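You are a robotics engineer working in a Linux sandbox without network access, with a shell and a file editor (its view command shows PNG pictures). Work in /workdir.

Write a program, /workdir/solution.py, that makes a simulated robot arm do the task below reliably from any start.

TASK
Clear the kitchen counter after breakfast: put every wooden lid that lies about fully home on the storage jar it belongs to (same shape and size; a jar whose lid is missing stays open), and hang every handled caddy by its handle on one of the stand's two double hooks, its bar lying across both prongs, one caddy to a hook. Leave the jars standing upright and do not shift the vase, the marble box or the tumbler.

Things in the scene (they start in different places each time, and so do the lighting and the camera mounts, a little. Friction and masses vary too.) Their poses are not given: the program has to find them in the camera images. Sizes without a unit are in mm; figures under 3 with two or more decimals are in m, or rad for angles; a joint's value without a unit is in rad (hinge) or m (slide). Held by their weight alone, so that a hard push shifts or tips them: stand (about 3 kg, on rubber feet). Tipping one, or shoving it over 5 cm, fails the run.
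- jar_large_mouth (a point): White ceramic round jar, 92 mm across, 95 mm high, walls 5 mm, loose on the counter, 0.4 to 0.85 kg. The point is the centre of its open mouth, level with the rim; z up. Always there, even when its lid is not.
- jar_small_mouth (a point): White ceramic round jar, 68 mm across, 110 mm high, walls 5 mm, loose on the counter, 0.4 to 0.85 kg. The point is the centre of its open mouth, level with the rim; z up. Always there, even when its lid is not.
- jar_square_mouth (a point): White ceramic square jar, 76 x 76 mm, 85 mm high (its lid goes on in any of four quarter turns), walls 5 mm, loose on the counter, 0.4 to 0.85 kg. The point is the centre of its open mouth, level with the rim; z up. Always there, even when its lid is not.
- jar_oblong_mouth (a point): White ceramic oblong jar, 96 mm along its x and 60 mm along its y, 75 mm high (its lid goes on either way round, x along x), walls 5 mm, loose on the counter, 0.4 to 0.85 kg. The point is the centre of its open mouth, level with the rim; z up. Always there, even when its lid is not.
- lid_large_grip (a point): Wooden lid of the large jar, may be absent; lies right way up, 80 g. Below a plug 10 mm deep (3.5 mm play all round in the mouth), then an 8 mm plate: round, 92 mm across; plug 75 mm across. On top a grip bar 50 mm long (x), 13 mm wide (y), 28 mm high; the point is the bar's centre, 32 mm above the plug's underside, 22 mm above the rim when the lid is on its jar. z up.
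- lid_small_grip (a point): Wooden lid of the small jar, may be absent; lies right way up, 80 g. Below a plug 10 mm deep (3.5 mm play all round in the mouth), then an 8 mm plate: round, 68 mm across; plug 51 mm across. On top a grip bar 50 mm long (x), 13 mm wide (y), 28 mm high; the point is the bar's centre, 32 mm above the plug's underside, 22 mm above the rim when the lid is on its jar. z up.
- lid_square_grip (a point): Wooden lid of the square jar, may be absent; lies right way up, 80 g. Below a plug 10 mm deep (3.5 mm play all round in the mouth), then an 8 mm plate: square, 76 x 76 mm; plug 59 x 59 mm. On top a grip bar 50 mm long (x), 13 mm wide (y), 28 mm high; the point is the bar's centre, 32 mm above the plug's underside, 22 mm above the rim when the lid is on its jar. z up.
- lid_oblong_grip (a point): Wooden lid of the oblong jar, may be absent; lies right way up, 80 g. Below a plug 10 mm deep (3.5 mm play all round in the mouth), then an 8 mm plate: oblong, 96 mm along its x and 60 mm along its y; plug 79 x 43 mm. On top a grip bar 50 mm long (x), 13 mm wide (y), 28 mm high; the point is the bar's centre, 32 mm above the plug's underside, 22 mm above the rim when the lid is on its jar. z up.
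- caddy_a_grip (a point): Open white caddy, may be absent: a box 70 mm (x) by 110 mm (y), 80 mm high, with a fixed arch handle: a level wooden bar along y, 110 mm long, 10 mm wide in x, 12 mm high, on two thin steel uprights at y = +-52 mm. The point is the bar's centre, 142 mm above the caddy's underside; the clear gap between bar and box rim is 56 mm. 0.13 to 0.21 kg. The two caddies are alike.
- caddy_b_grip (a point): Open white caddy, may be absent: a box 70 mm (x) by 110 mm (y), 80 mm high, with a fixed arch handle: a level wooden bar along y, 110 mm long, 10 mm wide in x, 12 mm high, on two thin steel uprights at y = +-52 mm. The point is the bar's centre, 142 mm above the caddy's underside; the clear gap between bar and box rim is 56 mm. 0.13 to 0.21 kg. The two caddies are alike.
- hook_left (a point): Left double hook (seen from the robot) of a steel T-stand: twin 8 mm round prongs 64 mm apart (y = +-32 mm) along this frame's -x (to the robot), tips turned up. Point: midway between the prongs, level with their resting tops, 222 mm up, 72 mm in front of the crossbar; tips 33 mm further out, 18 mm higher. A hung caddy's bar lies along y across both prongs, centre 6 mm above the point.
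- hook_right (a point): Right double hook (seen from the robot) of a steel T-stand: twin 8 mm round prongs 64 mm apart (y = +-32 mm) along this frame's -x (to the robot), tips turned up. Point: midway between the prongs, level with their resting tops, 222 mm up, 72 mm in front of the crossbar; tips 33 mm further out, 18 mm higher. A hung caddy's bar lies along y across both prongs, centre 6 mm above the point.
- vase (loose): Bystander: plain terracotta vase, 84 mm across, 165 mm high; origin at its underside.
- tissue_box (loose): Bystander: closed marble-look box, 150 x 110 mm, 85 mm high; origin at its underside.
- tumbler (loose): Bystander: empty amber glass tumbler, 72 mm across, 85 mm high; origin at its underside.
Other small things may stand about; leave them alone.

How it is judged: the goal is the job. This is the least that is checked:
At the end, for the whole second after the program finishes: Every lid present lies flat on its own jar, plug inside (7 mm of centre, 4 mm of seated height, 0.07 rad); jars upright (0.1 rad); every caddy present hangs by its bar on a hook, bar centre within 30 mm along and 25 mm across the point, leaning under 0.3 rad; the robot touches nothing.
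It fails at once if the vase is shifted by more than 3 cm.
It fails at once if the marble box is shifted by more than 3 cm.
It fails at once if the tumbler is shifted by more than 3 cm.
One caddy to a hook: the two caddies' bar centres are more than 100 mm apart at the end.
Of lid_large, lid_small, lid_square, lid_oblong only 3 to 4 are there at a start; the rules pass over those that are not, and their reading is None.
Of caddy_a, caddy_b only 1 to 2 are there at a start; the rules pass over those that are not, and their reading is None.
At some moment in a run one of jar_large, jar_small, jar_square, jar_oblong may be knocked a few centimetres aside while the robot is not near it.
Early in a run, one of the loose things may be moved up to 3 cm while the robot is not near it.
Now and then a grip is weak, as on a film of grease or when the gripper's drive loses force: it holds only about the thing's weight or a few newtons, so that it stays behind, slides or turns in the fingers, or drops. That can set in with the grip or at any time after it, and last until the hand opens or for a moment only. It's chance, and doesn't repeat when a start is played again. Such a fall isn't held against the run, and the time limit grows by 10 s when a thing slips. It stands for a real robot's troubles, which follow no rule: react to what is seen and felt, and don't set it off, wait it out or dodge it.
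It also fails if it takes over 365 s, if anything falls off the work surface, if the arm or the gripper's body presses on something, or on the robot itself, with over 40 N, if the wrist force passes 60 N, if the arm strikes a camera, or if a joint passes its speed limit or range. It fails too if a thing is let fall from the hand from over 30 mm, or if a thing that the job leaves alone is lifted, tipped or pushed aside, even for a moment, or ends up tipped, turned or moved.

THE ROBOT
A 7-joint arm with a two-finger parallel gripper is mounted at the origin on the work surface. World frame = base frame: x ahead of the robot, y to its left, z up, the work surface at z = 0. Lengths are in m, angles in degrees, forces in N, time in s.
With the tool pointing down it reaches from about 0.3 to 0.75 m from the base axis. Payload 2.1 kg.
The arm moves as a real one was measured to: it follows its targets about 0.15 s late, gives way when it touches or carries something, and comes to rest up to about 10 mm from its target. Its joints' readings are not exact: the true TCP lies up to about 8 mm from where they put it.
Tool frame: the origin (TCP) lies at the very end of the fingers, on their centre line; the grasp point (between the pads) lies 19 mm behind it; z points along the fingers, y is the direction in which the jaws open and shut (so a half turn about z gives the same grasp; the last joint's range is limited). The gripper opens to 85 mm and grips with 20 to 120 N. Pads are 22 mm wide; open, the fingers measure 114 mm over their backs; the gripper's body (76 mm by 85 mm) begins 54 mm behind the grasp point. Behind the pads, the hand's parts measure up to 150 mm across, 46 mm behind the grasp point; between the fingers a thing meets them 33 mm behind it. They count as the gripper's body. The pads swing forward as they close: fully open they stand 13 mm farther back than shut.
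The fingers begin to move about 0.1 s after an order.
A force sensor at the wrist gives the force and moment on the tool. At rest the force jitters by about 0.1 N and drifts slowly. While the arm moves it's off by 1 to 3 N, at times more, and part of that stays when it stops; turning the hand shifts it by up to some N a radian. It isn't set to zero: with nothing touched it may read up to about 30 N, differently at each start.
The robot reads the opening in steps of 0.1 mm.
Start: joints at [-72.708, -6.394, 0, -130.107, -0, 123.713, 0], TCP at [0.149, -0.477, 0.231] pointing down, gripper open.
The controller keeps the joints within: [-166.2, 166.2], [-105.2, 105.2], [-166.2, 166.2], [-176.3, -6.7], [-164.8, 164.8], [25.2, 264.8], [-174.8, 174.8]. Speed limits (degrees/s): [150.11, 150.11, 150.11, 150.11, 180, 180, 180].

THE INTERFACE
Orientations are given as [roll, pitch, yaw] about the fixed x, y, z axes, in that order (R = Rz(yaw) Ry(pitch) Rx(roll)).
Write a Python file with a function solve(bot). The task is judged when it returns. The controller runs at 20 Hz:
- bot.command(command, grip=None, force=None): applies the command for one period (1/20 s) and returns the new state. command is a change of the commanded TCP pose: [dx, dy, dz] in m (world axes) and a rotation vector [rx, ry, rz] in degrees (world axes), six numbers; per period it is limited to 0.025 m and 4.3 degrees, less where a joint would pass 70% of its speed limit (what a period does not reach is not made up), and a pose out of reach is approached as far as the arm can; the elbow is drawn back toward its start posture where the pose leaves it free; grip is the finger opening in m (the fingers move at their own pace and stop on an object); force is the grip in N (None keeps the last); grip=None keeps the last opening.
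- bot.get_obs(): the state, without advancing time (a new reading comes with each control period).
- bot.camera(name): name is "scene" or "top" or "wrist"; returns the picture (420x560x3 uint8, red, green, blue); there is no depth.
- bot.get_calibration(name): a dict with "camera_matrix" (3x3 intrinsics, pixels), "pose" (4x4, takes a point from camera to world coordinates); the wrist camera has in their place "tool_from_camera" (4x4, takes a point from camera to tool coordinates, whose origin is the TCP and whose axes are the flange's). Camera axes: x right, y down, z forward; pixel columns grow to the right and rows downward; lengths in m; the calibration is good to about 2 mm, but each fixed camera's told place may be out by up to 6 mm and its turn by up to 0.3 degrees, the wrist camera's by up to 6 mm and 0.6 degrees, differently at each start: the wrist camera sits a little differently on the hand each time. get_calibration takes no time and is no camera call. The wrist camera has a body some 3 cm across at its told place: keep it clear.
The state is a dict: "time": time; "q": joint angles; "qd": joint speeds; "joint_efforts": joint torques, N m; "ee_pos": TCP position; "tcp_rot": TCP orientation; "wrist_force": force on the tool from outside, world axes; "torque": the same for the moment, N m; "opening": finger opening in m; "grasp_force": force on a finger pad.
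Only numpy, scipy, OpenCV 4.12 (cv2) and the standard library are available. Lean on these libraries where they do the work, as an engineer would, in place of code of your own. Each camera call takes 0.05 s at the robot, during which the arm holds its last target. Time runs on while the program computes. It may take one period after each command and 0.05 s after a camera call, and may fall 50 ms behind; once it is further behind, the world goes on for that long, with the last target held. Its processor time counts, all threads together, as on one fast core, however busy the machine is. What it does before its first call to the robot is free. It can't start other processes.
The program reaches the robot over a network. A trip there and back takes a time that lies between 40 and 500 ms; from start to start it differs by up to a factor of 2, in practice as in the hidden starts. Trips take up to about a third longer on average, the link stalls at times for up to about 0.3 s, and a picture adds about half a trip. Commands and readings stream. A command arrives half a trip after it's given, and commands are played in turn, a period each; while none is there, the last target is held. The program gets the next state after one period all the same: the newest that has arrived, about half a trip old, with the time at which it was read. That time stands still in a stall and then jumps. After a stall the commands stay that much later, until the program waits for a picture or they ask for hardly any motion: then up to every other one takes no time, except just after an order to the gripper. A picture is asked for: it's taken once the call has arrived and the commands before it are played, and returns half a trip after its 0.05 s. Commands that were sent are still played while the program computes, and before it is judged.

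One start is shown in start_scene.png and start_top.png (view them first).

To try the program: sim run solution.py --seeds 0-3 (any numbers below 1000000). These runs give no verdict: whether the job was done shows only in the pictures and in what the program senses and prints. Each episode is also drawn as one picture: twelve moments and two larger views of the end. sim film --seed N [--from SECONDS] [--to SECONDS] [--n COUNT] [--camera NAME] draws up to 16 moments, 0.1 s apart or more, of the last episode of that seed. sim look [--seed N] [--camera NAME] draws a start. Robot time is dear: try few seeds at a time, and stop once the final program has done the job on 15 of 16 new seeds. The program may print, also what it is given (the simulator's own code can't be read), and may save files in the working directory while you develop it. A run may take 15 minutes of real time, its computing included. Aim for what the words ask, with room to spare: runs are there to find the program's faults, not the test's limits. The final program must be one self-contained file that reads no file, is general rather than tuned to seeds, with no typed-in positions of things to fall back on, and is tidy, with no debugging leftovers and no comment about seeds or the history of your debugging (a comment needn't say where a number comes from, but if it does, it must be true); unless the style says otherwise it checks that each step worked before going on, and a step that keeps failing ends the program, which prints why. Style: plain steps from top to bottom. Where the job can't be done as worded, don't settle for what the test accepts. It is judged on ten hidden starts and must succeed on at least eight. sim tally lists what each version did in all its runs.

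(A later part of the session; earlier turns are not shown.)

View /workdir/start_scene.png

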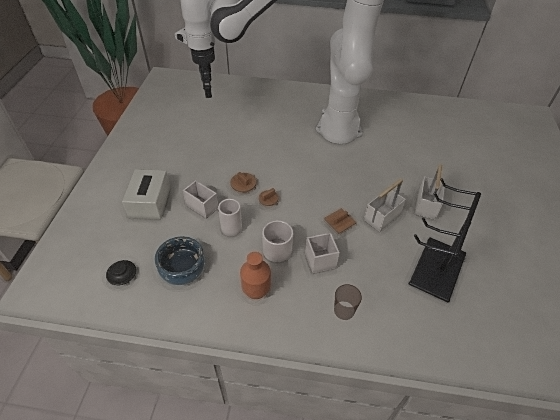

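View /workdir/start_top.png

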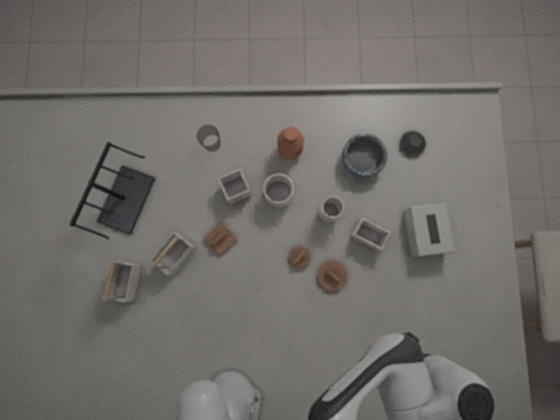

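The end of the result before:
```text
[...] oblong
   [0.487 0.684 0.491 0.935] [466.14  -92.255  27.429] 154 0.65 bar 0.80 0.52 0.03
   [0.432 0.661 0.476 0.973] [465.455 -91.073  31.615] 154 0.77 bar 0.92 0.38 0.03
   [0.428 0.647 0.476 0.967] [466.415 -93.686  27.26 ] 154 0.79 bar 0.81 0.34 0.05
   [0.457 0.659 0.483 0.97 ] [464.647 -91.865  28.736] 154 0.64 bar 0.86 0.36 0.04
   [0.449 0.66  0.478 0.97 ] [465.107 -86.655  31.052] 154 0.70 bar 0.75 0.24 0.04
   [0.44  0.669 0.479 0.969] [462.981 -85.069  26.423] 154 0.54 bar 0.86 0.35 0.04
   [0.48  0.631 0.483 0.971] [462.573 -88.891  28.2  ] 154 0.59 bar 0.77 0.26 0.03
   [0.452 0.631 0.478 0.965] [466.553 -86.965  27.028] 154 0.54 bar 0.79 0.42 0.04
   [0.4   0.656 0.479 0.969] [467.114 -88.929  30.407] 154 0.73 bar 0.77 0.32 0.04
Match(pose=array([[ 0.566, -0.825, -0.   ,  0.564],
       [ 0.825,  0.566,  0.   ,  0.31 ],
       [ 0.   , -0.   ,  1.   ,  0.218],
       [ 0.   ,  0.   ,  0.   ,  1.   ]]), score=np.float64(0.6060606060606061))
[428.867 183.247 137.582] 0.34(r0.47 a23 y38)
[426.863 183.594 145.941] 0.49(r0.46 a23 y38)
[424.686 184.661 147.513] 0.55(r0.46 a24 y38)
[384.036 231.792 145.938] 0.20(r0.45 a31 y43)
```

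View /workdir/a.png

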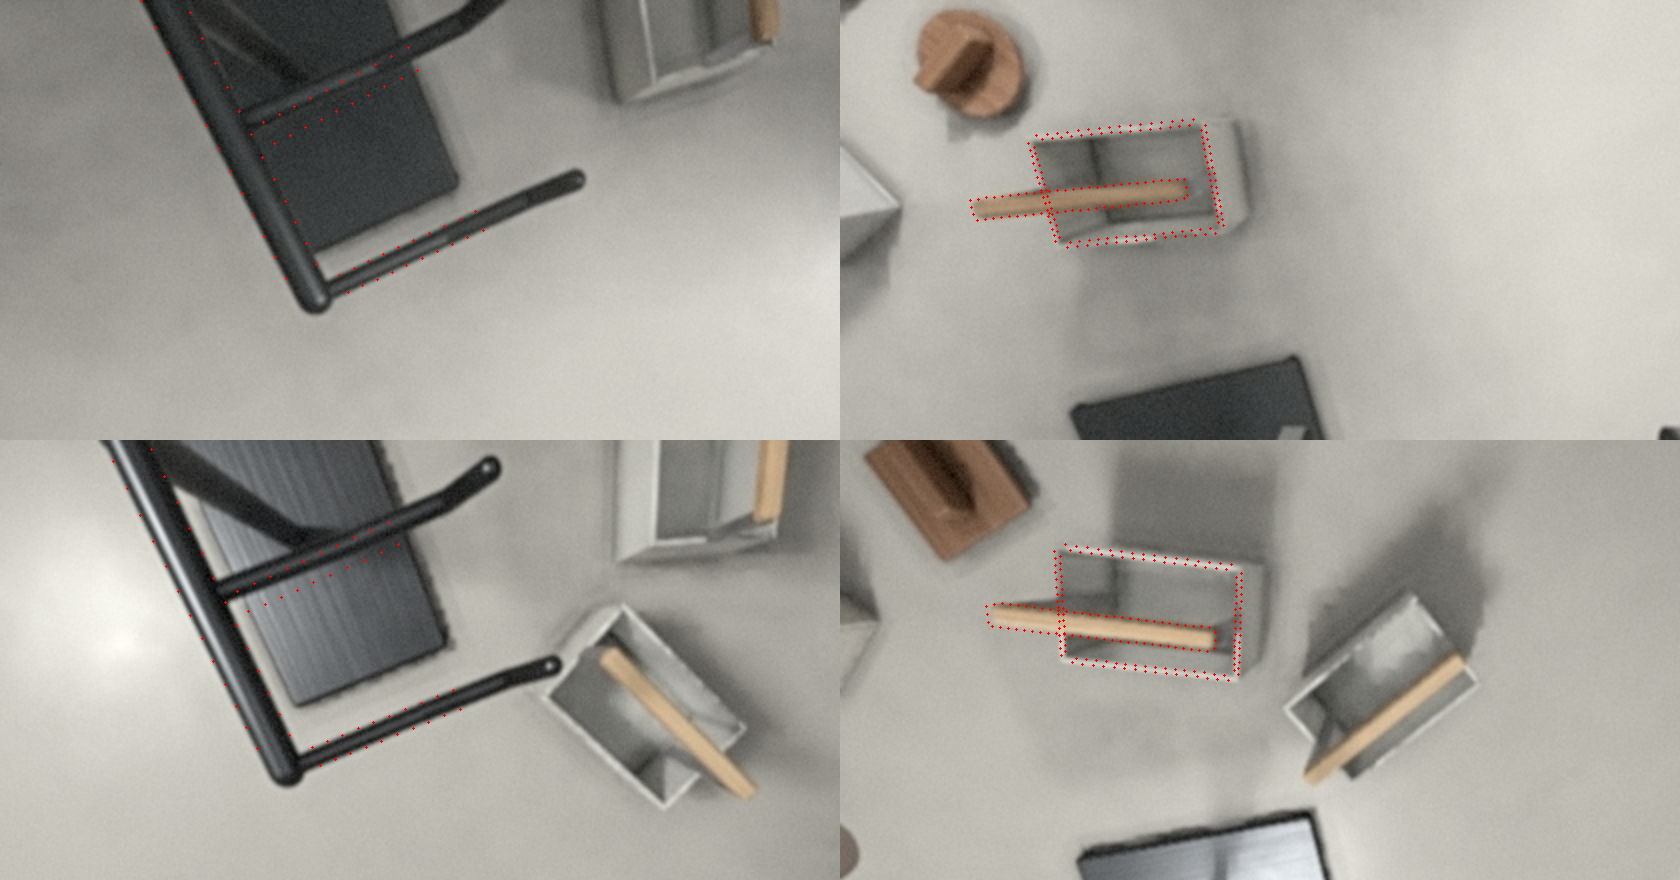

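```bash
cd /workdir; cat > rob.py <<'E'


# ------------------------------------------------------------------- the robot

PERIOD = 0.05
OPEN = 0.085
GRIP_FORCE = 60.0
TURN_SPEED = np.radians(65)
DOWN = np.diag([1.0, -1.0, -1.0, 1.0])


def hand(position, yaw):
    return pose(position, yaw) @ DOWN


def raised(T, height):
    return moved(T, height * UP)


def at_height(T, z):
    return raised(T, z - T[2, 3])


def twist_of(tool):
    """The hand's turn from pointing away from the base: about the last joint's angle."""
    return wrap(yaw_of(tool) - bearing(tool))


def hand_parts(opening):
    z, y = fingertip_z(opening), opening / 2
    parts = [box((-0.038, 0.038), (-0.043, 0.043), (-0.073, -0.1))]
    for side in (-1, 1):
        parts.append(box((-0.011, 0.011), (side * y, side * (y + 0.014)), (z, z - 0.05)))
        parts.append(box((-0.019, 0.03), (side * max(y - 0.008, 0), side * 0.07), (z - 0.035, z - 0.09)))
    return parts


def pad_edges(opening):
    z, y = fingertip_z(opening), opening / 2
    pads = silhouette_edges([box((-0.0098, 0.0098), (side * y, side * (y + 0.0065)), (z, z - 0.0375))
                             for side in (-1, 1)], "dark", 1.5)

    def edges(view, T):
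        name, points, normals = pads(view, T)
        free = points[:, 2] > np.where(np.abs(points[:, 1]) < y + 1e-4, z - 0.025, z - 0.005)
        return name, points[free], normals[free]
    return edges


class Robot:
    """Moves the hand by absolute poses, and takes pictures."""

    def __init__(self, bot):
        self.bot = bot
        self.state = bot.get_obs()
        self.home = self.aim = self.sent = self.tool()
        self.trim = np.zeros(6)      # added to the aim, to make up for sag and friction
        self.opening = OPEN
        self.holding = False
        self.mount = bot.get_calibration("wrist")["tool_from_camera"]

    def tool(self):
        T = pose(self.state["ee_pos"])
        T[:3, :3] = Rotation.from_euler("xyz", self.state["tcp_rot"], degrees=True).as_matrix()
        return T

    def step(self, aim, trim_axes=()):
        """One control period. The given axes are drawn towards the aim."""
        target = moved(aim, self.trim[:3], self.trim[3:])
        change, before = difference(target, self.sent), self.state["time"]
        self.state = self.bot.command(np.r_[change[:3], np.degrees(change[3:])], self.opening, GRIP_FORCE)
        self.aim, self.sent = aim, target
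        if trim_axes and self.state["time"] > before:
            axes, limit = list(trim_axes), np.repeat((0.025, 0.1), 3)
            self.trim[axes] += 0.09 * difference(aim, self.tool())[axes]
            self.trim = np.clip(self.trim, -limit, limit)
        if self.holding and self.state["opening"] < 0.005:
            self.holding = False
            raise StepFailed("it slipped out of the fingers")

    def rest(self):
        """Wait until the arm has caught up and stands still. Gives the force on the hand."""
        start, recent = self.state["time"], deque([self.state], maxlen=4)
        for _ in range(50):
            self.step(self.aim)
            if self.state["time"] > recent[-1]["time"]:
                recent.append(self.state)
            if (self.state["time"] > start + 0.3 and len(recent) == 4
                    and np.ptp([s["ee_pos"] for s in recent], axis=0).max() < 0.0004):
                break
        return np.mean([s["wrist_force"] for s in recent], axis=0)

    def settle(self, tolerance):
        """Bring the hand's reading onto the aim."""
        self.rest()
        for _ in range(60):
            error = difference(self.aim, self.tool())
            if np.linalg.norm(error[:3]) < tolerance and np.linalg.norm(error[3:]) < 7 * tolerance:
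                return
            self.step(self.aim, range(6))
        if np.linalg.norm(error[:3]) > tolerance + 0.005:
            raise StepFailed("the arm does not reach its target")

    def swing(self, goal, speed):
        """Move smoothly to a pose, going round the base rather than across it."""
        def polar(T):
            lean = Rotation.from_matrix((DOWN @ pose((0, 0, 0), -yaw_of(T)) @ T)[:3, :3]).as_rotvec()
            return np.r_[np.hypot(*T[:2, 3]), bearing(T), T[2, 3], twist_of(T), lean]
        a, b = polar(self.aim), polar(goal)
        d = b - a
        duration = max(np.linalg.norm((d[0], d[1] * max(a[0], b[0]), d[2])) / speed, abs(d[1]) / TURN_SPEED,
                       abs(d[3]) / TURN_SPEED / 1.5, np.linalg.norm((d[1] + d[3], *d[4:])) / TURN_SPEED, 0.25)
        count = int(duration * np.pi / 2 / PERIOD) + 1
        for i in range(1, count + 1):
            r, angle, z, twist, *lean = a + d * (1 - np.cos(np.pi * i / count)) / 2
            self.step(hand((r * np.cos(angle), r * np.sin(angle), z), angle + twist) @ moved(np.eye(4), turn=lean))

    def travel(self, goal, height, speed=0.35):
        """Go to a pose, crossing no lower than the given height."""
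        if self.aim[2, 3] < height - 0.003:
            self.swing(at_height(self.aim, height), speed)
        self.swing(at_height(goal, max(height, goal[2, 3])), speed)
        if goal[2, 3] < height:
            self.swing(goal, speed)

    def probe(self, shift, speed, limit):
        """Move straight until the hand meets a force. Tells if it did, and then eases off."""
        start, zero, trim_z = self.aim, self.rest(), self.trim[2]
        shift = np.asarray(shift)
        axes = [i for i in range(6) if i > 2 or abs(shift[i]) < 1e-4]
        count = int(np.linalg.norm(shift) / speed / PERIOD) + 1
        for i in range(1, count + 11):
            self.step(moved(start, shift * min(i / count, 1)), axes)
            if (zero - self.state["wrist_force"]) @ unit(shift) > limit:
                ahead = difference(self.aim, self.tool())[:3] @ unit(shift)
                self.step(moved(self.aim, -np.clip(ahead - 0.001, 0, 0.02) * unit(shift)))
                self.rest()
                return True
        return False

    def set_fingers(self, opening):
        """Open or close the fingers and wait for them to stop."""
        self.holding, self.opening = False, opening
        start, recent = self.state["time"], deque([self.state], maxlen=4)
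        for _ in range(60):
            self.step(self.aim)
            if self.state["time"] > recent[-1]["time"]:
                recent.append(self.state)
            arrived = abs(self.state["opening"] - opening) < 0.002 or (not opening and self.state["grasp_force"] > 5)
            if (arrived or self.state["time"] > start + 1.5) and np.ptp([s["opening"] for s in recent]) < 0.0003:
                break

    def grip(self, width):
        self.set_fingers(0.0)
        if abs(self.state["opening"] - width) > 0.004:
            raise StepFailed(f"the fingers closed to {self.state['opening'] * 1000:.0f} mm, not on the bar")
        self.holding = True

    def look(self):
        self.rest()
        picture = self.bot.camera("wrist")
        self.state = self.bot.get_obs()
        view = View(picture, self.bot.get_calibration("wrist")["camera_matrix"], self.tool() @ self.mount)
        view.hide(self.tool(), hand_parts(self.state["opening"]))
        return view

    def overview(self, name):
        calibration = self.bot.get_calibration(name)
        picture = np.mean([self.bot.camera(name) for _ in range(2)], axis=0)
        return View(picture, calibration["camera_matrix"], calibration["pose"])

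    def calibrate_wrist_camera(self):
        """Correct the camera's told place on the hand by where it sees the open fingers."""
        view = View(self.bot.camera("wrist"), self.bot.get_calibration("wrist")["camera_matrix"], self.mount)
        pads = fit([view], [pad_edges(self.state["opening"])], np.eye(4),
                   (0.004, 0.004, 0.004, 1e-5, 1e-5, 0.005), (16, 12, 8, 5, 3, 2, 2))
        note('pads', pads)
        if pads.score < 0.35 or np.linalg.norm(pads.pose[:3, 3]) > 0.014:
            raise StepFailed("the fingers are not where the wrist camera should see them")
        self.mount = np.linalg.inv(pads.pose) @ self.mount
E
cat > task.py <<'E'


# ----------------------------------------------------------------- the counter

HIGH = 0.29      # the empty hand clears the stand
LOW = 0.185      # the empty hand clears everything else


def require(condition, complaint):
    if not condition:
        raise StepFailed(complaint)


def least_twisted(tools):
    return min(tools, key=lambda tool: abs(twist_of(tool)))


def measure_stand(robot, stand):
    robot.travel(hand(apply(stand, (0.05, 0.02, 0.09)), yaw_of(stand)), HIGH)
    view = robot.look()
    rough = search_stand([view], around(stand, 0.05))
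    found = fit([view], [stand_edges], rough.pose)
    note('stand', stand, rough, found)
    require(found.score > 0.35, "the stand is not where it was")
    return found.pose


def measure_caddy(robot, caddy):
    for _ in range(3):
        grasp = least_twisted(hand(caddy[:3, 3], yaw_of(caddy) + turn) for turn in (-np.pi / 2, np.pi / 2))
        robot.travel(at_height(grasp, HIGH - 0.02), HIGH - 0.02)
        view = robot.look()
        rough = search_caddies([view], around(caddy, 0.05))[0]
        found = fit_caddy([view], rough.pose)
        note('caddy', caddy, rough, found)
        require(rough.score > 0.6 and found.score > 0.25, "the caddy is not where it was")
        if apart(found.pose, caddy) < 0.025:
            break
        caddy = found.pose
    return found.pose


def hang_caddy(robot, caddy, hook):
    robot.opening = OPEN
    caddy = measure_caddy(robot, caddy)
    grasp = least_twisted(hand(caddy[:3, 3] - 0.017 * UP, yaw_of(caddy) + turn) for turn in (-np.pi / 2, np.pi / 2))
    robot.opening = 0.045
    robot.swing(raised(grasp, 0.04), 0.2)
    robot.settle(0.002)
    require(not robot.probe(-0.04 * UP, 0.05, 8), "the hand met something on the way to the handle")
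    robot.settle(0.002)
    robot.grip(0.010)
    view = robot.look()
    note('gripped', np.linalg.inv(robot.tool()) @ fit_caddy([view], caddy).pose)
    in_hand = np.linalg.inv(grasp) @ caddy
    hung = least_twisted(hook @ pose(0.006 * UP, turn) @ np.linalg.inv(in_hand) for turn in (0, np.pi))
    entry = moved(hung, 0.033 * UP - 0.09 * hook[:3, 0])
    robot.travel(entry, entry[2, 3], 0.2)
    robot.settle(0.003)
    view = robot.look()
    held = fit_caddy([view], robot.tool() @ in_hand, FREE)
    note('held', held, np.linalg.inv(robot.tool()) @ held.pose)
    require(not robot.probe(0.09 * hook[:3, 0], 0.04, 6), "the caddy met the hook")
    touched = robot.probe(-0.042 * UP, 0.02, 4)
    note('touch', touched, robot.tool(), hung)
    require(touched, "no hook under the handle")
    robot.set_fingers(0.045)
    robot.swing(raised(hung, 0.09), 0.15)
    view = robot.look()
    found = fit_caddy([view], raised(hook, 0.006), FREE)
    note('hung', found, np.linalg.inv(hook) @ found.pose)


def measure_jar(robot, kind, jar):
    robot.opening = OPEN
    for _ in range(3):
        yaw = bearing(jar) + (wrap(yaw_of(jar) - bearing(jar), period_of(kind)) if kind.turns else 0)
        robot.travel(hand((*jar[:2, 3], max(kind.height + 0.085, LOW)), yaw) @ pose((0.015, 0, 0)), LOW)
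        view = robot.look()
        rough = search_jar([view], kind, around(jar, 0.07), cell=0.002)[0]
        found = fit_jar(view, kind, rough.pose)
        note('jar', jar, rough, found)
        if apart(found.pose, jar) < 0.025:
            break
        jar = found.pose
    require(found.score > 0.4, "the jar is not where it was")
    jar = found.pose
    return pose(jar[:3, 3], yaw + (wrap(yaw_of(jar) - yaw, period_of(kind)) if kind.turns else 0))


def measure_lid(robot, kind, lid):
    sightings, yaw = [], bearing(lid)
    for height in (LOW, 0.15):
        robot.travel(hand((*lid[:2, 3], height), yaw) @ pose((0.0, 0, 0)), height)
        view = robot.look()
        rough = search_lid([view], kind, around(lid, 0.05))
        sightings.append((view, fit_lid([view], kind, lid if sightings else rough.pose).pose))
        found = fit_lid([view], kind, align_with_grip_bar(kind, sightings))
        note('lid', lid, rough, found)
        lid = found.pose
        yaw = bearing(lid) + wrap(yaw_of(lid) - bearing(lid), np.pi)
    return pose(lid[:3, 3], yaw)


def close_jar(robot, kind, lid, jar):
    jar = measure_jar(robot, kind, jar)
    lid = measure_lid(robot, kind, lid)
    robot.opening = 0.04
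    robot.swing(raised(lid, 0.028) @ DOWN, 0.2)
    robot.settle(0.002)
    require(not robot.probe(-0.028 * UP, 0.04, 8), "the fingers met the grip bar")
    robot.opening = 0.026
    touched = robot.probe(-0.028 * UP, 0.015, 4)
    note('plate', touched, robot.tool())
    robot.grip(0.013)
    robot.swing(raised(robot.aim, 0.02), 0.1)
    view = robot.look()
    held = fit_lid([view], kind, robot.tool() @ pose(-0.0143 * UP) @ DOWN, (0.01, 0.01, 0.0003, 1e-5, 1e-5, 0.01))
    in_hand = np.linalg.inv(robot.tool()) @ held.pose
    note('held', held, DOWN @ in_hand)
    seated = raised(jar, SEATED_Z) @ np.linalg.inv(in_hand)
    robot.travel(raised(seated, 0.04) @ pose((0.02, 0, 0)), LOW, 0.25)
    view = robot.look()
    held = fit_lid([view], kind, robot.tool() @ in_hand, (0.01, 0.01, 0.0003, 1e-5, 1e-5, 0.01))
    note('held', held, DOWN @ np.linalg.inv(robot.tool()) @ held.pose)
    view.hide(held.pose, lid_parts(kind))
    found = fit_jar(view, kind, jar, (0.01, 0.01, 0.0002, 1e-5, 1e-5, 0.05))
    note('jar again', found)
    jar = found.pose
    seated = raised(jar, SEATED_Z) @ np.linalg.inv(in_hand)
    robot.swing(raised(seated, 0.018), 0.08)
    robot.settle(0.001)
    touched = robot.probe(-0.028 * UP, 0.015, 5)
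    note('seat', touched, np.linalg.inv(seated @ DOWN) @ robot.tool() @ DOWN)
    robot.set_fingers(0.04)
    robot.swing(raised(robot.aim, 0.04), 0.15)
    robot.opening = OPEN
    robot.swing(hand((*jar[:2, 3], max(kind.height + 0.085, LOW)), yaw_of(jar)) @ pose((0.015, 0, 0)), 0.2)
    found = fit_lid([robot.look()], kind, raised(jar, SEATED_Z), FREE)
    note('on jar', found, np.linalg.inv(raised(jar, SEATED_Z)) @ found.pose)


def solve(bot):
    robot = Robot(bot)
    robot.calibrate_wrist_camera()
    views = [robot.overview(name) for name in ("top", "scene")]
    jars = {kind: search_jar(views, kind, WORK_AREA)[0].pose for kind in KINDS}
    lids = {kind: search_lid(views[:1], kind, WORK_AREA) for kind in KINDS}
    stand = search_stand(views, WORK_AREA).pose
    caddies = sorted((m.pose for m in search_caddies(views, WORK_AREA, 2) if m.score > 0.6), key=bearing)
    stand = measure_stand(robot, stand)
    for caddy, side in zip(caddies, (-1, 1)[-len(caddies):]):
        hang_caddy(robot, caddy, stand @ pose((0, side * HOOK_Y, 0)))
    for kind in KINDS:
        if lids[kind].score > 0.82:
            if robot.aim[2, 3] > 0.25:
                robot.travel(hand((*jars[kind][:2, 3], HIGH), bearing(jars[kind])), HIGH)
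            note(kind.name)
            close_jar(robot, kind, lids[kind].pose, jars[kind])
E
cat > devtail.py <<'E'


import pickle as _pk, traceback as _tb
_D = {'log': [], 'pics': [], 'notes': []}
def _f(x):
    if isinstance(x, Match): return _f(x.pose) + '~%.2f' % x.score
    if isinstance(x, np.ndarray) and x.shape == (4, 4):
        t = np.degrees(tilt_of(x)); return '[%.1f %.1f %.1f y%.1f t%.1f]' % (*x[:3, 3] * 1e3, np.degrees(yaw_of(x)), min(t, 180 - t))
    if isinstance(x, np.ndarray): return np.array2string(x, precision=2, suppress_small=True)
    if isinstance(x, float): return '%.3f' % x
    return str(x)
def note(*a):
    t = _D['bot'].get_obs()['time']
    _D['notes'].append((t, len(_D['pics']) - 1, [tuple(x) if isinstance(x, tuple) else x for x in a]))
    _D.setdefault('text', []).append('%.1f #%d ' % (t, len(_D['pics']) - 1) + ' '.join(map(_f, a)))
class _B:
    def __init__(s, b): s.b = b; s.get_obs = b.get_obs; s.get_calibration = b.get_calibration
    def command(s, c, grip=None, force=None):
        o = s.b.command(c, grip=grip, force=force); _D['log'].append((c, grip, o)); return o
    def camera(s, n):
        i = s.b.camera(n); _D['pics'].append((n, s.b.get_obs(), i)); return i
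_solve = solve
def solve(bot):
    _D['bot'] = bot
    _D['cal'] = {n: bot.get_calibration(n) for n in ('top', 'scene', 'wrist')}
    try: _solve(_B(bot))
    except Exception: print(_tb.format_exc()[-500:])
    finally:
        n = 'd/r_%d' % int(_D['cal']['top']['pose'][0, 3] * 1e5); del _D['bot']
        _pk.dump(_D, open(n + '.pkl', 'wb')); open(n + '.txt', 'w').write('\n'.join(_D['text']) + '\n'); print(n)
E
cat > mk.sh <<'E'
cat vis.py rob.py task.py devtail.py > dev.py
cat vis.py rob.py task.py | grep -v '^ *note(' > solution.py
E
sh mk.sh; time sim run dev.py --seeds 3; cat d/r_*.txt
```

```text
seed 3: ran (180.69 s, 0.91 s of it while the program computed)
  peaks (forces smoothed over 0.04 s; joint_speed as a share of its limit): {'wrist_N': 10.9, 'joint_speed': 0.46}
  printed:
    d/r_36252
seed 3 drawn, picture: /workdir/pics/film_17_3.png
1 run
0.2 #0 pads [0.2 -1.0 -3.3 y-0.2 t0.0]~0.77
9.3 #5 stand [556.0 306.0 222.0 y55.0 t0.0] [566.0 308.0 222.0 y55.0 t0.0]~0.74 [564.7 307.9 229.7 y55.7 t0.0]~0.49
12.7 #6 caddy [421.0 181.0 142.0 y40.0 t0.0] [428.0 182.0 142.0 y40.0 t0.0]~0.99 [425.8 183.8 145.5 y37.7 t0.0]~0.61
21.0 #7 gripped [-2.1 -2.2 -10.1 y-91.1 t0.2]
25.7 #8 held [585.7 186.5 256.8 y55.3 t4.0]~0.40 [0.2 -2.1 -4.7 y-89.3 t4.2]
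32.0 #8 touch True [637.3 260.4 215.8 y-34.3 t0.4] [634.9 260.0 218.7 y-34.3 t0.0]
34.6 #9 hung [635.8 261.2 227.7 y55.6 t1.1]~0.55 [1.4 -0.0 -2.1 y-0.1 t1.1]
37.2 #10 caddy [358.0 316.0 142.0 y85.0 t0.0] [362.0 323.0 142.0 y85.0 t0.0]~0.98 [361.7 322.2 145.7 y83.6 t0.0]~0.64
43.7 #11 gripped [-0.8 -2.5 -5.5 y-91.6 t0.4]
47.5 #12 held [440.0 283.8 266.2 y55.6 t4.3]~0.49 [-2.4 -0.3 -13.4 y-90.3 t4.3]
53.5 #12 touch True [496.1 356.4 218.0 y-34.4 t0.5] [494.5 355.9 218.7 y-34.3 t0.0]
56.2 #13 hung [495.3 356.8 230.1 y55.4 t0.4]~0.57 [1.2 -0.1 0.4 y-0.2 t0.4]
59.4 #13 large
61.3 #14 jar [544.0 -299.0 95.0 y0.0 t0.0] [546.0 -301.0 95.0 y0.0 t0.0]~0.95 [544.8 -302.1 96.7 y-0.0 t0.0]~0.71
63.5 #15 lid [355.0 -323.0 32.0 y0.0 t0.0] [353.0 -325.0 32.0 y0.0 t0.0]~0.97 [352.4 -323.7 30.6 y-179.2 t0.0]~0.62
65.4 #16 lid [352.4 -323.7 30.6 y-179.2 t0.0] [353.4 -325.7 32.0 y0.0 t0.0]~0.93 [353.7 -322.3 30.6 y-2.6 t0.0]~0.58
72.5 #16 plate True [353.8 -323.5 21.7 y-2.7 t0.2]
74.4 #17 held [360.7 -328.1 49.0 y-2.8 t1.5]~0.36 [0.7 0.2 14.3 y0.0 t0.0]
78.3 #18 held [565.3 -310.9 154.4 y-29.0 t1.4]~0.48 [0.9 0.4 14.3 y-0.0 t0.0]
78.3 #18 jar again [544.6 -302.3 96.7 y-28.8 t0.0]~0.46
85.2 #18 seat True [1.2 -0.7 4.3 y0.0 t0.4]
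87.9 #19 on jar [545.7 -305.0 116.9 y-25.6 t0.8]~0.64 [2.2 -1.9 -1.8 y3.2 t0.8]
87.9 #19 small
89.9 #20 jar [619.0 -167.0 110.0 y0.0 t0.0] [625.0 -169.0 110.0 y0.0 t0.0]~0.93 [624.3 -170.2 110.5 y-0.0 t0.0]~0.67
92.4 #21 lid [415.0 -221.0 32.0 y0.0 t0.0] [419.0 -220.0 32.0 y0.0 t0.0]~0.97 [420.4 -221.6 27.6 y34.3 t0.0]~0.74
95.0 #22 lid [420.4 -221.6 27.6 y34.3 t0.0] [421.4 -220.6 32.0 y0.0 t0.0]~0.97 [420.7 -218.7 29.5 y31.0 t0.0]~0.50
101.6 #22 plate True [423.0 -219.5 22.7 y30.9 t0.1]
103.6 #23 held [431.1 -223.3 51.4 y30.8 t1.5]~0.47 [0.1 0.3 14.3 y-0.0 t0.0]
107.7 #24 held [645.7 -174.6 171.5 y-15.1 t1.2]~0.47 [0.1 0.3 14.3 y-0.0 t0.0]
107.7 #24 jar again [624.0 -169.3 110.5 y-15.1 t0.0]~0.46
114.7 #24 seat True [2.8 -0.5 8.0 y-0.1 t0.5]
117.6 #25 on jar [626.5 -170.7 130.4 y-17.3 t2.9]~0.60 [2.7 -0.6 -2.1 y-2.2 t2.9]
117.6 #25 square
119.8 #26 jar [628.0 1.0 85.0 y5.0 t0.0] [634.0 1.0 85.0 y5.0 t0.0]~0.99 [632.7 -0.1 88.0 y5.1 t0.0]~0.82
121.7 #27 lid [466.0 22.0 32.0 y75.0 t0.0] [473.0 23.0 32.0 y75.0 t0.0]~0.97 [473.4 23.4 29.5 y73.7 t0.0]~0.63
124.2 #28 lid [473.4 23.4 29.5 y73.7 t0.0] [471.4 27.4 32.0 y70.0 t0.0]~0.97 [472.8 26.3 29.3 y73.7 t0.0]~0.53
130.6 #28 plate True [474.2 26.9 22.7 y73.7 t0.1]
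132.9 #29 held [483.4 27.7 50.7 y73.9 t1.4]~0.46 [0.1 0.8 14.3 y0.2 t0.0]
137.1 #30 held [657.0 1.8 146.4 y6.3 t0.1]~0.62 [0.1 0.8 14.3 y-0.1 t0.0]
137.1 #30 jar again [632.4 1.4 88.0 y5.3 t0.0]~0.63
144.0 #30 seat True [3.5 -0.5 4.3 y-0.0 t0.5]
146.5 #31 on jar [637.6 -0.7 107.6 y5.2 t1.4]~0.82 [5.0 -2.6 -2.4 y-0.1 t1.4]
146.5 #31 oblong
150.1 #32 jar [454.0 -431.0 75.0 y165.0 t0.0] [448.0 -375.0 75.0 y155.0 t0.0]~0.93 [448.9 -375.3 77.1 y157.3 t0.0]~0.77
151.7 #33 jar [448.9 -375.3 77.1 y157.3 t0.0] [448.9 -377.3 75.0 y155.0 t0.0]~0.89 [447.3 -376.0 78.6 y157.1 t0.0]~0.79
154.1 #34 lid [460.0 -86.0 32.0 y155.0 t0.0] [464.0 -88.0 32.0 y155.0 t0.0]~0.97 [466.1 -88.5 31.3 y154.6 t0.0]~0.74
155.7 #35 lid [466.1 -88.5 31.3 y154.6 t0.0] [464.1 -87.5 32.0 y155.0 t0.0]~0.97 [466.0 -87.8 31.0 y154.6 t0.0]~0.74
162.3 #35 plate True [465.4 -87.9 21.6 y-25.6 t0.4]
164.5 #36 held [474.7 -88.5 52.0 y-25.7 t1.4]~0.39 [-3.0 0.6 14.4 y-0.1 t0.0]
169.5 #37 held [470.9 -385.0 137.8 y-23.2 t0.5]~0.58 [-3.0 0.8 14.4 y-0.3 t0.0]
169.5 #37 jar again [448.2 -374.6 78.6 y-23.2 t0.0]~0.62
176.5 #37 seat True [2.5 -1.2 3.7 y-0.2 t0.2]
179.2 #38 on jar [449.8 -378.7 96.0 y-23.6 t1.0]~0.67 [3.1 -3.1 -4.6 y-0.5 t1.0]

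real	5m50.240s
user	0m0.054s
sys	0m0.013s
```

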